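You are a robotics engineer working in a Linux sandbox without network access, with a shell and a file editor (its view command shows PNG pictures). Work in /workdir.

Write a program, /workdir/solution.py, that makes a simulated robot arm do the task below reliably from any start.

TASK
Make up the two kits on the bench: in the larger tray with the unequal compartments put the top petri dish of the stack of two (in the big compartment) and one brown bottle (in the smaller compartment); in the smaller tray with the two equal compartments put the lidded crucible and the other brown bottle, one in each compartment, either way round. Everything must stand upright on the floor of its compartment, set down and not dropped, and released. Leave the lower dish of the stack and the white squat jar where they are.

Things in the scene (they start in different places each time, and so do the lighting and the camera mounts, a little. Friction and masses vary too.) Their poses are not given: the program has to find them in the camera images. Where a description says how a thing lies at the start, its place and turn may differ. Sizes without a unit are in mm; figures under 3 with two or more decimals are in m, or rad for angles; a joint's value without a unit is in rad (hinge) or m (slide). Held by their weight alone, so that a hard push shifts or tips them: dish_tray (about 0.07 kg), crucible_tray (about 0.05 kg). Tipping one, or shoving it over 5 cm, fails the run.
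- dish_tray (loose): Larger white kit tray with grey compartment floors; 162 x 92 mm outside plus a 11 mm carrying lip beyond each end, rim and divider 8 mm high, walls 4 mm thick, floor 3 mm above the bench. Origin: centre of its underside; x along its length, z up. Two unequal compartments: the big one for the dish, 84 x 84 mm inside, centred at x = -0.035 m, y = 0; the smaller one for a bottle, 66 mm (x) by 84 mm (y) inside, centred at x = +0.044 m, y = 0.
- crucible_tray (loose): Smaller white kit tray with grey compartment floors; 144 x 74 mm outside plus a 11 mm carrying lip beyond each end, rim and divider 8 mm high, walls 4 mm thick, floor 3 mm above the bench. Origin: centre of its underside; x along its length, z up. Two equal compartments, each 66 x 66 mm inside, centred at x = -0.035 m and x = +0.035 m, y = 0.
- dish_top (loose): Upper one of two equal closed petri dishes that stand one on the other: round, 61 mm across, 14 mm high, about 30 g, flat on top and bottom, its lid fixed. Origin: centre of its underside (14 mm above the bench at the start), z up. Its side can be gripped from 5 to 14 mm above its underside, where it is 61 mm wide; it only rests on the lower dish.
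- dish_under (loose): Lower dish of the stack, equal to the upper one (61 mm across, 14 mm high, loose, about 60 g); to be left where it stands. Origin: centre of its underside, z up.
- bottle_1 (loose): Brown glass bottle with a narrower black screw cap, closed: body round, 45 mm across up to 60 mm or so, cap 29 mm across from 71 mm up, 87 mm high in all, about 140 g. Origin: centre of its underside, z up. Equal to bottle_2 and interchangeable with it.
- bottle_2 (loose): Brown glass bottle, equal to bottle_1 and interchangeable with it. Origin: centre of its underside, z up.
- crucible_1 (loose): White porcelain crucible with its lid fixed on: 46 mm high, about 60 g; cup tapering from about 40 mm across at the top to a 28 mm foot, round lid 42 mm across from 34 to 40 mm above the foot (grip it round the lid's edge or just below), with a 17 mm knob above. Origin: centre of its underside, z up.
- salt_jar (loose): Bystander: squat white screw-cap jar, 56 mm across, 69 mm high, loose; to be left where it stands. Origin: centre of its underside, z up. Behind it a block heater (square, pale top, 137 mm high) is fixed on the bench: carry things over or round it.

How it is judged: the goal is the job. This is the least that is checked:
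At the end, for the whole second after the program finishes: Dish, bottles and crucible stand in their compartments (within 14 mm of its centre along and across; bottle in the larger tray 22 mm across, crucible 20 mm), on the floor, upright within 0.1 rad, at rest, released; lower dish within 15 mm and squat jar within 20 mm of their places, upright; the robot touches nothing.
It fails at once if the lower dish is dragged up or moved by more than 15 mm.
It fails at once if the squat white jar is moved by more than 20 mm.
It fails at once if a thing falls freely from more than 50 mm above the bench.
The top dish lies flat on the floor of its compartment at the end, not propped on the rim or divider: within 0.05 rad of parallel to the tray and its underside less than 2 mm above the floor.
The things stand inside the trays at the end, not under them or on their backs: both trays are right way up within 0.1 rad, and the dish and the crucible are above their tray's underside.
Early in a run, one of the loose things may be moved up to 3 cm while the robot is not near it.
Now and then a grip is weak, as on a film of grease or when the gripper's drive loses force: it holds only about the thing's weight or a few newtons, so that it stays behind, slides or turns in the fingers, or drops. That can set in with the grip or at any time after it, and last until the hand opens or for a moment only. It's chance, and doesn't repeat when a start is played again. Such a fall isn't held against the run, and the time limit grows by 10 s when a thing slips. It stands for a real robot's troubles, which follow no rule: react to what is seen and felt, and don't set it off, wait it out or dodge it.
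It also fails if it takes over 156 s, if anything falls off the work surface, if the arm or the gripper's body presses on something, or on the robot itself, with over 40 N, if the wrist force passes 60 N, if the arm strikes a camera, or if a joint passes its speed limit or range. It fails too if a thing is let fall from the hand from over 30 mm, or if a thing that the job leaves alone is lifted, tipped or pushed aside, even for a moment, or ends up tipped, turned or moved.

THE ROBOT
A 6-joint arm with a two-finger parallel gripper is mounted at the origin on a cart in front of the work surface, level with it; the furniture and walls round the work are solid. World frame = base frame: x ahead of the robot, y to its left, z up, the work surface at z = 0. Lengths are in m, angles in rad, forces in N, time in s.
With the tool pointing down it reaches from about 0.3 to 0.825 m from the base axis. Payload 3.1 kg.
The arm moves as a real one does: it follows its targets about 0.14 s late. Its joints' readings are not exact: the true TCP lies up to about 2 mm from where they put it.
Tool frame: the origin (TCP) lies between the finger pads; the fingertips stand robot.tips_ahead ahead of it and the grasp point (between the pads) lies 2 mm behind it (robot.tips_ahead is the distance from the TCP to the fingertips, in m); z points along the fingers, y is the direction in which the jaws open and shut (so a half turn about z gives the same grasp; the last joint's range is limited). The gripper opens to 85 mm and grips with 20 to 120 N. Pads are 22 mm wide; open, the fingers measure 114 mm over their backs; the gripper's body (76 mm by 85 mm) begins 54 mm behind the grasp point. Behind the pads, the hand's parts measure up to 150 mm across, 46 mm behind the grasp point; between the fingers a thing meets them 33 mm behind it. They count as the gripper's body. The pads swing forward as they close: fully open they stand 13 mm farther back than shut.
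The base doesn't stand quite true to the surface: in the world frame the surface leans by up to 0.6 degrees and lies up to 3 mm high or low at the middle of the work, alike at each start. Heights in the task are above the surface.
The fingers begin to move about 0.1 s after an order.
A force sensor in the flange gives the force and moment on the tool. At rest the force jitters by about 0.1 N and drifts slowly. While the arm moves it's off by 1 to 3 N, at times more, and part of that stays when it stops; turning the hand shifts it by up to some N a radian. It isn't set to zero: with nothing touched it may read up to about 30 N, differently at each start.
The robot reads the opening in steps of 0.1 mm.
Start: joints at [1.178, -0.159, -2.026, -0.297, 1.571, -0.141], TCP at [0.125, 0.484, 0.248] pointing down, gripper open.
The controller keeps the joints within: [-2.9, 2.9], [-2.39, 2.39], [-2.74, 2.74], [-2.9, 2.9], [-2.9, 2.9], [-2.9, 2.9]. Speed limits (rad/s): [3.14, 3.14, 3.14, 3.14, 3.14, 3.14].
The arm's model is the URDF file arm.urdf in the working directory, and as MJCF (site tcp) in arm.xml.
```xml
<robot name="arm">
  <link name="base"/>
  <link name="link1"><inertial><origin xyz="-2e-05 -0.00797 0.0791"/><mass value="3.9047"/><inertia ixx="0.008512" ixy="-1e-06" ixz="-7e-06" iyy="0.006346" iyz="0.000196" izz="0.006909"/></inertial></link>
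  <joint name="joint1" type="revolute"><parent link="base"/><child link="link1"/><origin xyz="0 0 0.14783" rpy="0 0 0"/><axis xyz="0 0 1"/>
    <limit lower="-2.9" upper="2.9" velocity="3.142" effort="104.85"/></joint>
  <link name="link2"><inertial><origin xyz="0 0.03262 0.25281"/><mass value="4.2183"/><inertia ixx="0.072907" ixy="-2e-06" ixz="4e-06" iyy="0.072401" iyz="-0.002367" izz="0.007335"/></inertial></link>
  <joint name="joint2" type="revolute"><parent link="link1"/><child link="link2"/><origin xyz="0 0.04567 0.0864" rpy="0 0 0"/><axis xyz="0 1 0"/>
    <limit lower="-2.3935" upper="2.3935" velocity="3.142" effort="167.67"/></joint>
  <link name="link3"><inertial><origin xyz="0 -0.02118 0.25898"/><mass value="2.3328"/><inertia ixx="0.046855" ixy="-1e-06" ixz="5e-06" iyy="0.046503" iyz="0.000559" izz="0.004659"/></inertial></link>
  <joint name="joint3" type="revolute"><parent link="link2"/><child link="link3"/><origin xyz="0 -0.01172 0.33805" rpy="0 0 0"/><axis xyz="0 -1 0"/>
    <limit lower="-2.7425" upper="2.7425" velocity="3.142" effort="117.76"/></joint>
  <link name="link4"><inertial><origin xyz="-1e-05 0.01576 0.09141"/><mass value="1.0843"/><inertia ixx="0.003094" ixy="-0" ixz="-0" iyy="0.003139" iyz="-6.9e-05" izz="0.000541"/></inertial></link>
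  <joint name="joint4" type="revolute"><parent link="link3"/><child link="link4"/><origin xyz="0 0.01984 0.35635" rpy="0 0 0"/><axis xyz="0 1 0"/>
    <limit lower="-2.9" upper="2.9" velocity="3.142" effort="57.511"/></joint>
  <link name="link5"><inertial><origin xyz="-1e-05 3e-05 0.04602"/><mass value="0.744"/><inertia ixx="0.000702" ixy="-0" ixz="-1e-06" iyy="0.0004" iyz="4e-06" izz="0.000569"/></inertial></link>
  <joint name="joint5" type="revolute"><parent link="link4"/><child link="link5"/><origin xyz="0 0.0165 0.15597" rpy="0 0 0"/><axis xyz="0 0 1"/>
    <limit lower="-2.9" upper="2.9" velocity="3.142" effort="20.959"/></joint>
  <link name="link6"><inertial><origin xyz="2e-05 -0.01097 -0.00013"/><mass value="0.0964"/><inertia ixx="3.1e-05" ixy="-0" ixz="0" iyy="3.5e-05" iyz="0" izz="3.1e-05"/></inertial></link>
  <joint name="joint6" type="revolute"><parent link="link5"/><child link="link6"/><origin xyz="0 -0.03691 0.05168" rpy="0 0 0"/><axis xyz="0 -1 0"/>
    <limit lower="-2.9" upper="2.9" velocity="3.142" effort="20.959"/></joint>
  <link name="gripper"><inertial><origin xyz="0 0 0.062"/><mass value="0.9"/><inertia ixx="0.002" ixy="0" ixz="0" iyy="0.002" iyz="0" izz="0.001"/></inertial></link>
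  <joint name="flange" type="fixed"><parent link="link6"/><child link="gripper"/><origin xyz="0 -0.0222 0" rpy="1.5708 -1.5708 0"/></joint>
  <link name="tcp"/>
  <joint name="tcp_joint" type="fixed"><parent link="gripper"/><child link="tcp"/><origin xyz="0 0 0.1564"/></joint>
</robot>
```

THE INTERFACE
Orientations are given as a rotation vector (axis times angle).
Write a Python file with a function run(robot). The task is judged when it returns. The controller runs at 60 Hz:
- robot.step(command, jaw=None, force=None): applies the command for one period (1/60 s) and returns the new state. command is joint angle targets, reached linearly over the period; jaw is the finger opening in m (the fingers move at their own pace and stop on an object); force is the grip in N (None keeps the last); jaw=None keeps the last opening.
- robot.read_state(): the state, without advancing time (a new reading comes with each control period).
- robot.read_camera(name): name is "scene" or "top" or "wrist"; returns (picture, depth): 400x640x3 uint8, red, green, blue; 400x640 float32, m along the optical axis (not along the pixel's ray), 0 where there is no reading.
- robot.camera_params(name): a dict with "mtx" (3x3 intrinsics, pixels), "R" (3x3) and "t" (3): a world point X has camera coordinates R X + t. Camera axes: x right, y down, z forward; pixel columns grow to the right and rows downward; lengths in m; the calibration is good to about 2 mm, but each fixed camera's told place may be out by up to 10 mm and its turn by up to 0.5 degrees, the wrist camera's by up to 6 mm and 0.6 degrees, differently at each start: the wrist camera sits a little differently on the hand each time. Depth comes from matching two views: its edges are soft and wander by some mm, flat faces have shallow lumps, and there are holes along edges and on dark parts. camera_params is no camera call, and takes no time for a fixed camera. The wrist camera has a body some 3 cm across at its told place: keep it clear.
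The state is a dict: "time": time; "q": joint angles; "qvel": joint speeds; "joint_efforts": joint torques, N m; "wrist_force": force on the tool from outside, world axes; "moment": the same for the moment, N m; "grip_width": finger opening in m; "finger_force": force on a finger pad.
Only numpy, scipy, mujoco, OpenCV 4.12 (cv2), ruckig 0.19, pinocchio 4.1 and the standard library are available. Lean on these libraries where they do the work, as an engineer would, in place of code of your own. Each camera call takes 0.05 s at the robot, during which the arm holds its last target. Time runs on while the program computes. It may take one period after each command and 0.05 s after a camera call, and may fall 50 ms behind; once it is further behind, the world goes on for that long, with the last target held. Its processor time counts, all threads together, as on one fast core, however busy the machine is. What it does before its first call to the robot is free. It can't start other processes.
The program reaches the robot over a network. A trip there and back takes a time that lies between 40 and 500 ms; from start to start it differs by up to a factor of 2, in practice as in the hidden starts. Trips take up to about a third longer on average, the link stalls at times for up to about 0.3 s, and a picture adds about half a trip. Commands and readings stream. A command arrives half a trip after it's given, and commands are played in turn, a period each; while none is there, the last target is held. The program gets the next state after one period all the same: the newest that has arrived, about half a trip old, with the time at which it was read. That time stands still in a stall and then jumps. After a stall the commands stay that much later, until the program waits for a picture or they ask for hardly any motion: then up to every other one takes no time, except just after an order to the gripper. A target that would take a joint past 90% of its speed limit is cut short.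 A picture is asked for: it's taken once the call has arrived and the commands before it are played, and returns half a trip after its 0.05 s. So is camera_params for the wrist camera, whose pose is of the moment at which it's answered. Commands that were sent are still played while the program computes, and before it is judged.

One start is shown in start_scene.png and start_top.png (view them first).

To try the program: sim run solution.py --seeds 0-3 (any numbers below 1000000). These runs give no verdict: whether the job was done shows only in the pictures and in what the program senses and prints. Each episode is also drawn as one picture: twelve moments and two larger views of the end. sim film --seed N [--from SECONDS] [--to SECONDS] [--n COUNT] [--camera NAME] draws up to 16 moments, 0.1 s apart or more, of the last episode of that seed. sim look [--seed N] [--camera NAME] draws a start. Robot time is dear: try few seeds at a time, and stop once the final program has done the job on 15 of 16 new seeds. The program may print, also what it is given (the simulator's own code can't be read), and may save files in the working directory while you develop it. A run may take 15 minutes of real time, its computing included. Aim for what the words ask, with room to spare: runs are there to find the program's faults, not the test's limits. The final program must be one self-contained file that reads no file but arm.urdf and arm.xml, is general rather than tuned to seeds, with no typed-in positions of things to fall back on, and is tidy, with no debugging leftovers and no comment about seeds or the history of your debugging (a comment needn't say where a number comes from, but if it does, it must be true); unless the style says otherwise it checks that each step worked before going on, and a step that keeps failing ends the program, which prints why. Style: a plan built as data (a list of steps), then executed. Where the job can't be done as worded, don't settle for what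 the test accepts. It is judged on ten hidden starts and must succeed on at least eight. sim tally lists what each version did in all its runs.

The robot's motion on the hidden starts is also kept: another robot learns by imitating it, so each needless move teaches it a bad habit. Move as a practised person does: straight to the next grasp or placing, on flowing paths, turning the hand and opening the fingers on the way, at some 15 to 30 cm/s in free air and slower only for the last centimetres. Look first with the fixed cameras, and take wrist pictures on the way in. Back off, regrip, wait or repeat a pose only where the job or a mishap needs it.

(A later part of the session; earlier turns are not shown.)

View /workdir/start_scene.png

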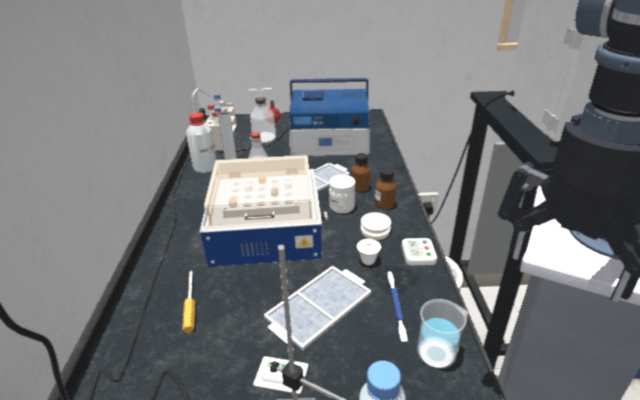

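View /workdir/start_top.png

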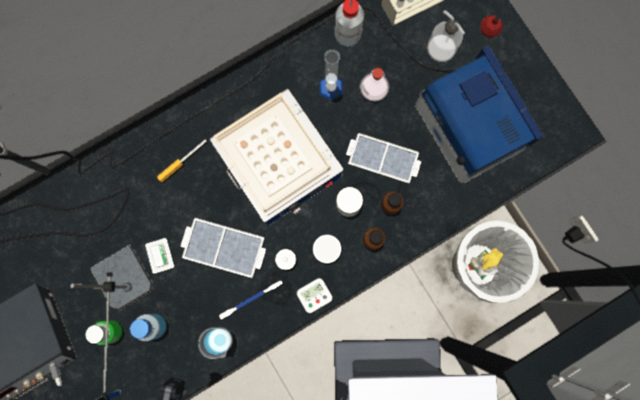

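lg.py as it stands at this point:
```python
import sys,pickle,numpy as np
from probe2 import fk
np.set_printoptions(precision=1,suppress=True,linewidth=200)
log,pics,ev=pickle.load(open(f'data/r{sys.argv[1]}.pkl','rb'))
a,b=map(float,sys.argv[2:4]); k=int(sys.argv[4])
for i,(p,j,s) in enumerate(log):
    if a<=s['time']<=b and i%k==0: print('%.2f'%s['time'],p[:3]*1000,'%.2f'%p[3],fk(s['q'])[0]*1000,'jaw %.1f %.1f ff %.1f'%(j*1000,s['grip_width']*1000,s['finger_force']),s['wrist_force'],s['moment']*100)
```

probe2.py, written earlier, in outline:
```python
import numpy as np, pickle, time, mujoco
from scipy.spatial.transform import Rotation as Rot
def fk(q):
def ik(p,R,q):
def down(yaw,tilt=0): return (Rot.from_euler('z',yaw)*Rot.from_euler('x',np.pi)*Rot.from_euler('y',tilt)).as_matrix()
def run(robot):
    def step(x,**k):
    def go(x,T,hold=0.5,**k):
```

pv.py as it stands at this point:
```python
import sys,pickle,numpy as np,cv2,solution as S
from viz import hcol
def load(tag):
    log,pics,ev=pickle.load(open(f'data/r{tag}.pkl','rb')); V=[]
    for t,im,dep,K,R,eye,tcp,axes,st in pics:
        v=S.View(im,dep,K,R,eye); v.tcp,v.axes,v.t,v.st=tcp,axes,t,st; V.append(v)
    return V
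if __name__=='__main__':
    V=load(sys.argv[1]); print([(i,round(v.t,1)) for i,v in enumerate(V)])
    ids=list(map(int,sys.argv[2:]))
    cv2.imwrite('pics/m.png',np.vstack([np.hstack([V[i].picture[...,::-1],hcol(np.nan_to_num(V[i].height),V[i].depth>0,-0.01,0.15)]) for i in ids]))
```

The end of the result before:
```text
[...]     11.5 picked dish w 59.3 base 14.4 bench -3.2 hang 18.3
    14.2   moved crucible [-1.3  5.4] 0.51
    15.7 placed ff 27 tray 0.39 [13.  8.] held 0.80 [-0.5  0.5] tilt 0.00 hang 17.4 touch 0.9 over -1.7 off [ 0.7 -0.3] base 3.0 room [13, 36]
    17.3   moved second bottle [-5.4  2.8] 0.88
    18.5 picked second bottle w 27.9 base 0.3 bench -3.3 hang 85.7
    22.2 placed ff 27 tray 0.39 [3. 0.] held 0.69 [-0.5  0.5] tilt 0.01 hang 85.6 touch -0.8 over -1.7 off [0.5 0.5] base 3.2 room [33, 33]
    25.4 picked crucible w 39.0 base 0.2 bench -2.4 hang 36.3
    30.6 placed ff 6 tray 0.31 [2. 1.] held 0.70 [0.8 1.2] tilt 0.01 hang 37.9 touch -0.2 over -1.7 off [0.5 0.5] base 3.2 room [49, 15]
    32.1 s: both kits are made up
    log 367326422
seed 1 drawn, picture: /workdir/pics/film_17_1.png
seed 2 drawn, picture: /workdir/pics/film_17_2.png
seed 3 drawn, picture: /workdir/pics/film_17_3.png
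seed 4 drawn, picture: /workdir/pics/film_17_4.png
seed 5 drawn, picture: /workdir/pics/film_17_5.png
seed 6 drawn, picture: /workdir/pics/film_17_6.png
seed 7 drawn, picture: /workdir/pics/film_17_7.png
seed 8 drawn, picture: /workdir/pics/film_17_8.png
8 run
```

View /workdir/pics/film_17_2.png

```bash
cd /workdir; python lg.py 294799385 4.4 9.6 6; cat > tr.py <<'E'
import sys,pickle,numpy as np,cv2
from probe2 import fk
from pv import load
out=[]
for tag in sys.argv[1:]:
    log,pics,ev=pickle.load(open(f'data/r{tag}.pkl','rb')); v=load(tag)[0]
    P=np.array([fk(l[2]['q'])[0] for l in log]); T=np.array([l[2]['time'] for l in log]); held=np.array([l[2]['finger_force']>2 for l in log])
    im=cv2.resize(v.picture[100:330,150:470,::-1],None,fx=2,fy=2); uv=(v.project(P*[1,1,0])-[150,100])*2
    for a,b,h in zip(uv,uv[1:],held): cv2.line(im,tuple(map(int,a)),tuple(map(int,b)),(0,0,255) if h else (0,200,0),1,16)
    g=np.full((460,1200,3),255,np.uint8); sp=np.linalg.norm(P[4:]-P[:-4],axis=1)/np.maximum(T[4:]-T[:-4],1e-3); k=1200/T[-1]
    for i in range(len(sp)-1):
        cv2.line(g,(int(T[i]*k),int(230-P[i,2]*900)),(int(T[i+1]*k),int(230-P[i+1,2]*900)),(0,0,255) if held[i] else (0,160,0))
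        cv2.line(g,(int(T[i]*k),int(450-sp[i]*500)),(int(T[i+1]*k),int(450-sp[i+1]*500)),(200,0,0))
    for y in (230,450,300): cv2.line(g,(0,y),(1200,y),(180,180,180))
    out.append(np.hstack([im,g]))
cv2.imwrite('pics/m.png',np.vstack(out))
E
python tr.py 266684366 275519450 334712139 345624954
```

View /workdir/pics/m.png

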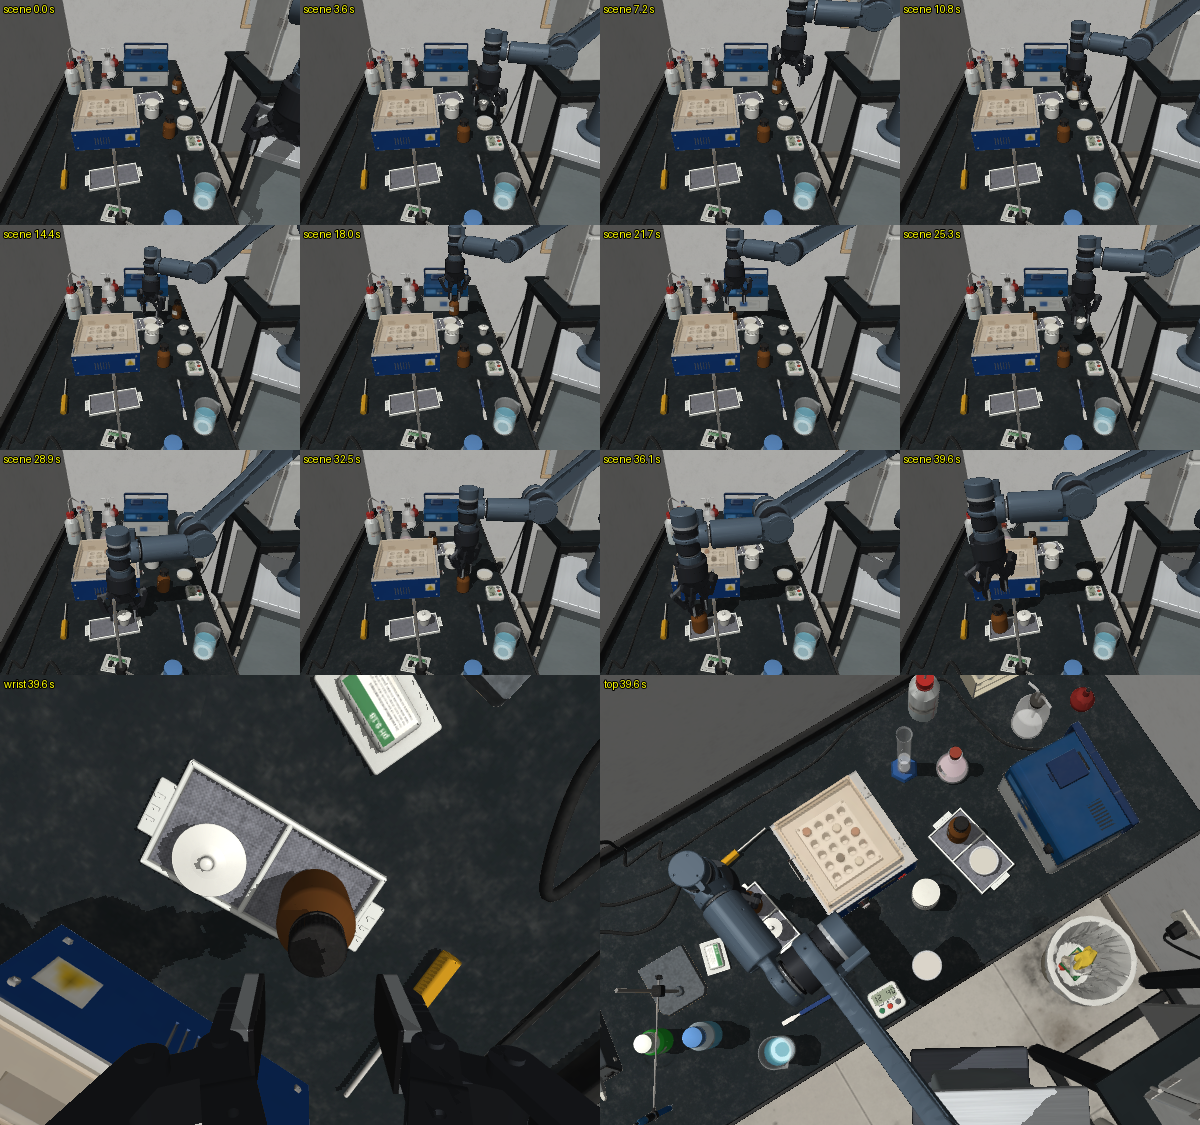

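```text
4.42 [396.  148.8  30. ] 1.32 [396.1 148.6  30.2] jaw 49.0 69.7 ff 0.0 [  0.1  -6.3 -23.4] [18.4 33.9 -7.5]
4.53 [396.  148.8  30. ] 1.32 [396.7 148.8  30.7] jaw 49.0 59.3 ff 26.9 [  0.5  -5.6 -21.4] [19.9 22.4 -9.5]
4.62 [396.  148.8  30.1] 1.32 [396.5 148.8  30.6] jaw 49.0 59.3 ff 27.1 [ -0.4  -6.4 -21.2] [ 9.4 39.9 -9.4]
4.72 [396.  148.8  33.3] 1.32 [396.5 148.8  30.6] jaw 49.0 59.3 ff 27.1 [  0.1  -6.3 -21.5] [ 15.1  25.9 -11.5]
4.83 [396.  148.8  44.3] 1.32 [396.3 148.8  30.3] jaw 49.0 60.4 ff 2.3 [  0.1  -6.2 -24. ] [16.5 33.6 -9.5]
4.92 [396.  148.8  62.3] 1.32 [396.3 148.8  30.2] jaw 49.0 60.4 ff 2.1 [  0.2  -6.3 -23.1] [17.3 27.6 -9.1]
5.03 [396.  148.8  82.2] 1.32 [394.7 148.4  32.6] jaw 49.0 60.4 ff 1.7 [ -0.2  -6.3 -25.9] [14.9 34.  -8.5]
5.12 [396.  148.8 100.8] 1.32 [392.9 148.1  42.3] jaw 49.0 57.2 ff 0.0 [ -0.1  -7.1 -25.3] [ 16.4  33.9 -10. ]
5.22 [396.  148.8 113. ] 1.32 [391.5 148.   57.9] jaw 49.0 49.1 ff 0.0 [ -0.6  -6.3 -25.4] [ 17.7  37.  -10. ]
5.33 [396.2 148.7 116.6] 1.32 [392.1 148.3  77.2] jaw 49.0 49.0 ff 0.0 [ -0.2  -6.4 -24.4] [ 17.3  34.3 -11.7]
5.42 [396.5 148.5 117.2] 1.32 [392.7 148.4  95. ] jaw 49.0 49.0 ff 0.0 [ -0.7  -5.5 -24. ] [16.  35.1 -8.1]
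5.53 [396.  148.5 117.8] 1.32 [393.  148.6 106.6] jaw 49.0 49.0 ff 0.0 [ -1.5  -6.  -24.1] [ 15.3  34.5 -11.4]
5.62 [393.6 148.5 123. ] 1.32 [393.  148.6 111.2] jaw 49.0 49.0 ff 0.0 [ -0.6  -6.5 -24.1] [16.3 35.8 -9.4]
5.72 [392.8 148.5 136.5] 1.32 [394.  148.7 113.7] jaw 80.0 49.0 ff 0.0 [ -0.1  -6.6 -24. ] [ 15.6  34.5 -10.7]
5.83 [392.8 148.5 155.3] 1.32 [393.6 148.6 116. ] jaw 80.0 49.0 ff 0.0 [ -0.5  -6.6 -24.3] [16.8 30.7 -8.9]
5.92 [392.8 148.5 174.8] 1.32 [392.2 148.4 122.8] jaw 80.0 52.6 ff 0.0 [ -1.4  -7.  -24.7] [ 15.9  34.4 -10.2]
6.03 [392.8 148.5 190.6] 1.32 [391.8 148.3 136.3] jaw 80.0 66.9 ff 0.0 [ -0.3  -6.1 -24.7] [17.1 35.9 -9.1]
6.12 [392.8 148.5 198.5] 1.32 [392.2 148.4 154.5] jaw 80.0 79.5 ff 0.0 [ -0.6  -6.7 -24.2] [ 16.8  34.1 -10.8]
6.22 [392.8 148.5 200. ] 1.32 [392.6 148.5 173.4] jaw 80.0 80.0 ff 0.0 [ -0.5  -6.2 -24.1] [17.2 34.9 -9.5]
6.33 [392.8 148.5 200. ] 1.32 [392.8 148.5 188.6] jaw 80.0 80.0 ff 0.0 [ -0.5  -6.3 -23.9] [17.5 34.3 -8.4]
6.73 [393.  148.4 199.9] 1.32 [392.5 148.4 199.3] jaw 80.0 80.0 ff 0.0 [ -0.7  -6.5 -24.8] [16.1 37.1 -9.4]
6.83 [394.8 147.5 196.7] 1.32 [392.6 148.5 199.6] jaw 80.0 80.0 ff 0.0 [ -0.6  -6.4 -24.5] [ 19.   35.1 -10. ]
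6.93 [395.5 147.1 186. ] 1.32 [392.7 148.5 199.7] jaw 80.0 80.0 ff 0.0 [ -0.5  -6.4 -24.4] [17.4 36.8 -9.9]
7.03 [395.5 147.1 170.7] 1.32 [392.7 148.5 199.8] jaw 80.0 80.0 ff 0.0 [ -0.9  -6.3 -24.4] [16.6 33.7 -9.1]
7.13 [395.5 147.1 154.8] 1.32 [395.7 149.2 199.4] jaw 80.0 80.0 ff 0.0 [  0.1  -5.8 -23. ] [18.6 30.1 -7.9]
7.23 [395.5 147.1 138.9] 1.32 [397.5 149.2 190.1] jaw 80.0 80.0 ff 0.0 [ -1.1  -6.9 -23.5] [16.5 35.7 -9.9]
7.33 [395.5 147.1 123. ] 1.32 [397.7 149.1 175.2] jaw 80.0 80.0 ff 0.0 [ -0.8  -5.7 -24.7] [16.3 37.9 -7.3]
7.43 [395.5 147.1 107.1] 1.32 [397.9 149.2 159.4] jaw 80.0 80.0 ff 0.0 [ -0.5  -6.8 -23.4] [15.6 35.4 -8.6]
7.53 [395.5 147.1  91.8] 1.32 [398.1 149.2 143.5] jaw 80.0 80.0 ff 0.0 [ -0.2  -7.  -23.7] [18.7 35.  -9.3]
7.63 [395.5 147.1  81.1] 1.32 [398.4 149.3 127.5] jaw 80.0 80.0 ff 0.0 [ -0.7  -6.4 -24.4] [17.3 34.6 -9.8]
7.73 [395.5 147.1  77.9] 1.32 [398.6 149.3 111.5] jaw 80.0 80.0 ff 0.0 [ -0.8  -6.1 -24. ] [15.6 32.8 -9.9]
7.83 [395.5 147.1  77.8] 1.32 [398.4 149.2  96.5] jaw 80.0 80.0 ff 0.0 [ -0.5  -7.4 -24.2] [17.9 34.2 -9.3]
8.23 [395.3 147.2  77.8] 1.32 [396.5 147.9  79.4] jaw 80.0 80.0 ff 0.0 [ -0.9  -6.2 -23.8] [16.6 34.3 -9.5]
8.33 [393.6 147.4  75.6] 1.32 [396.1 147.5  78.7] jaw 80.0 80.0 ff 0.0 [ -0.6  -6.4 -24.3] [16.4 36.3 -9.1]
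8.43 [392.8 147.6  66.6] 1.32 [395.9 147.4  78.4] jaw 80.0 80.0 ff 0.0 [ -0.2  -6.4 -24. ] [15.1 35.5 -8.6]
8.53 [392.8 147.6  52.4] 1.32 [395.4 147.3  77.9] jaw 80.0 80.0 ff 0.0 [ -0.3  -6.2 -23.6] [17.5 32.4 -9.4]
8.63 [392.8 147.6  38.8] 1.32 [394.5 147.1  74.8] jaw 80.0 80.0 ff 0.0 [ -0.3  -7.1 -23.2] [16.2 35.4 -9.1]
8.73 [392.8 147.6  31. ] 1.32 [393.9 147.1  65.5] jaw 80.0 80.0 ff 0.0 [  0.3  -6.4 -24.6] [18.8 35.2 -8.2]
8.83 [392.8 147.6  29.5] 1.32 [393.5 147.   52.1] jaw 80.0 80.0 ff 0.0 [ -0.9  -6.7 -23.3] [ 17.3  33.2 -10. ]
8.93 [392.8 147.6  29.5] 1.32 [392.9 146.8  39.2] jaw 49.0 80.0 ff 0.0 [ -0.4  -5.9 -25. ] [16.2 36.1 -8.3]
9.03 [392.8 147.6  29.5] 1.32 [392.5 146.8  31.8] jaw 49.0 80.0 ff 0.0 [ -1.4  -6.4 -25.1] [15.9 32.8 -9.4]
9.13 [392.8 147.6  29.5] 1.32 [392.9 146.9  30. ] jaw 49.0 80.0 ff 0.0 [ -0.8  -6.6 -24.2] [ 17.4  33.2 -10.3]
9.23 [392.8 147.6  29.5] 1.32 [393.2 146.9  29.8] jaw 49.0 72.1 ff 0.0 [ -0.8  -6.8 -24. ] [17.2 33.6 -8.7]
9.33 [392.8 147.6  29.5] 1.32 [393.5 147.   30.1] jaw 49.0 59.3 ff 27.4 [  0.   -6.4 -23.5] [19.5 29.8 -9.8]
9.43 [392.8 147.6  29.6] 1.32 [393.5 147.   30.1] jaw 49.0 59.3 ff 27.1 [ -0.5  -6.  -21.7] [ 20.7  33.  -11.7]
9.53 [392.8 147.6  31.9] 1.32 [393.5 147.   30.1] jaw 49.0 59.3 ff 27.1 [ -0.9  -6.8 -21.3] [ 16.6  39.6 -10.9]
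```

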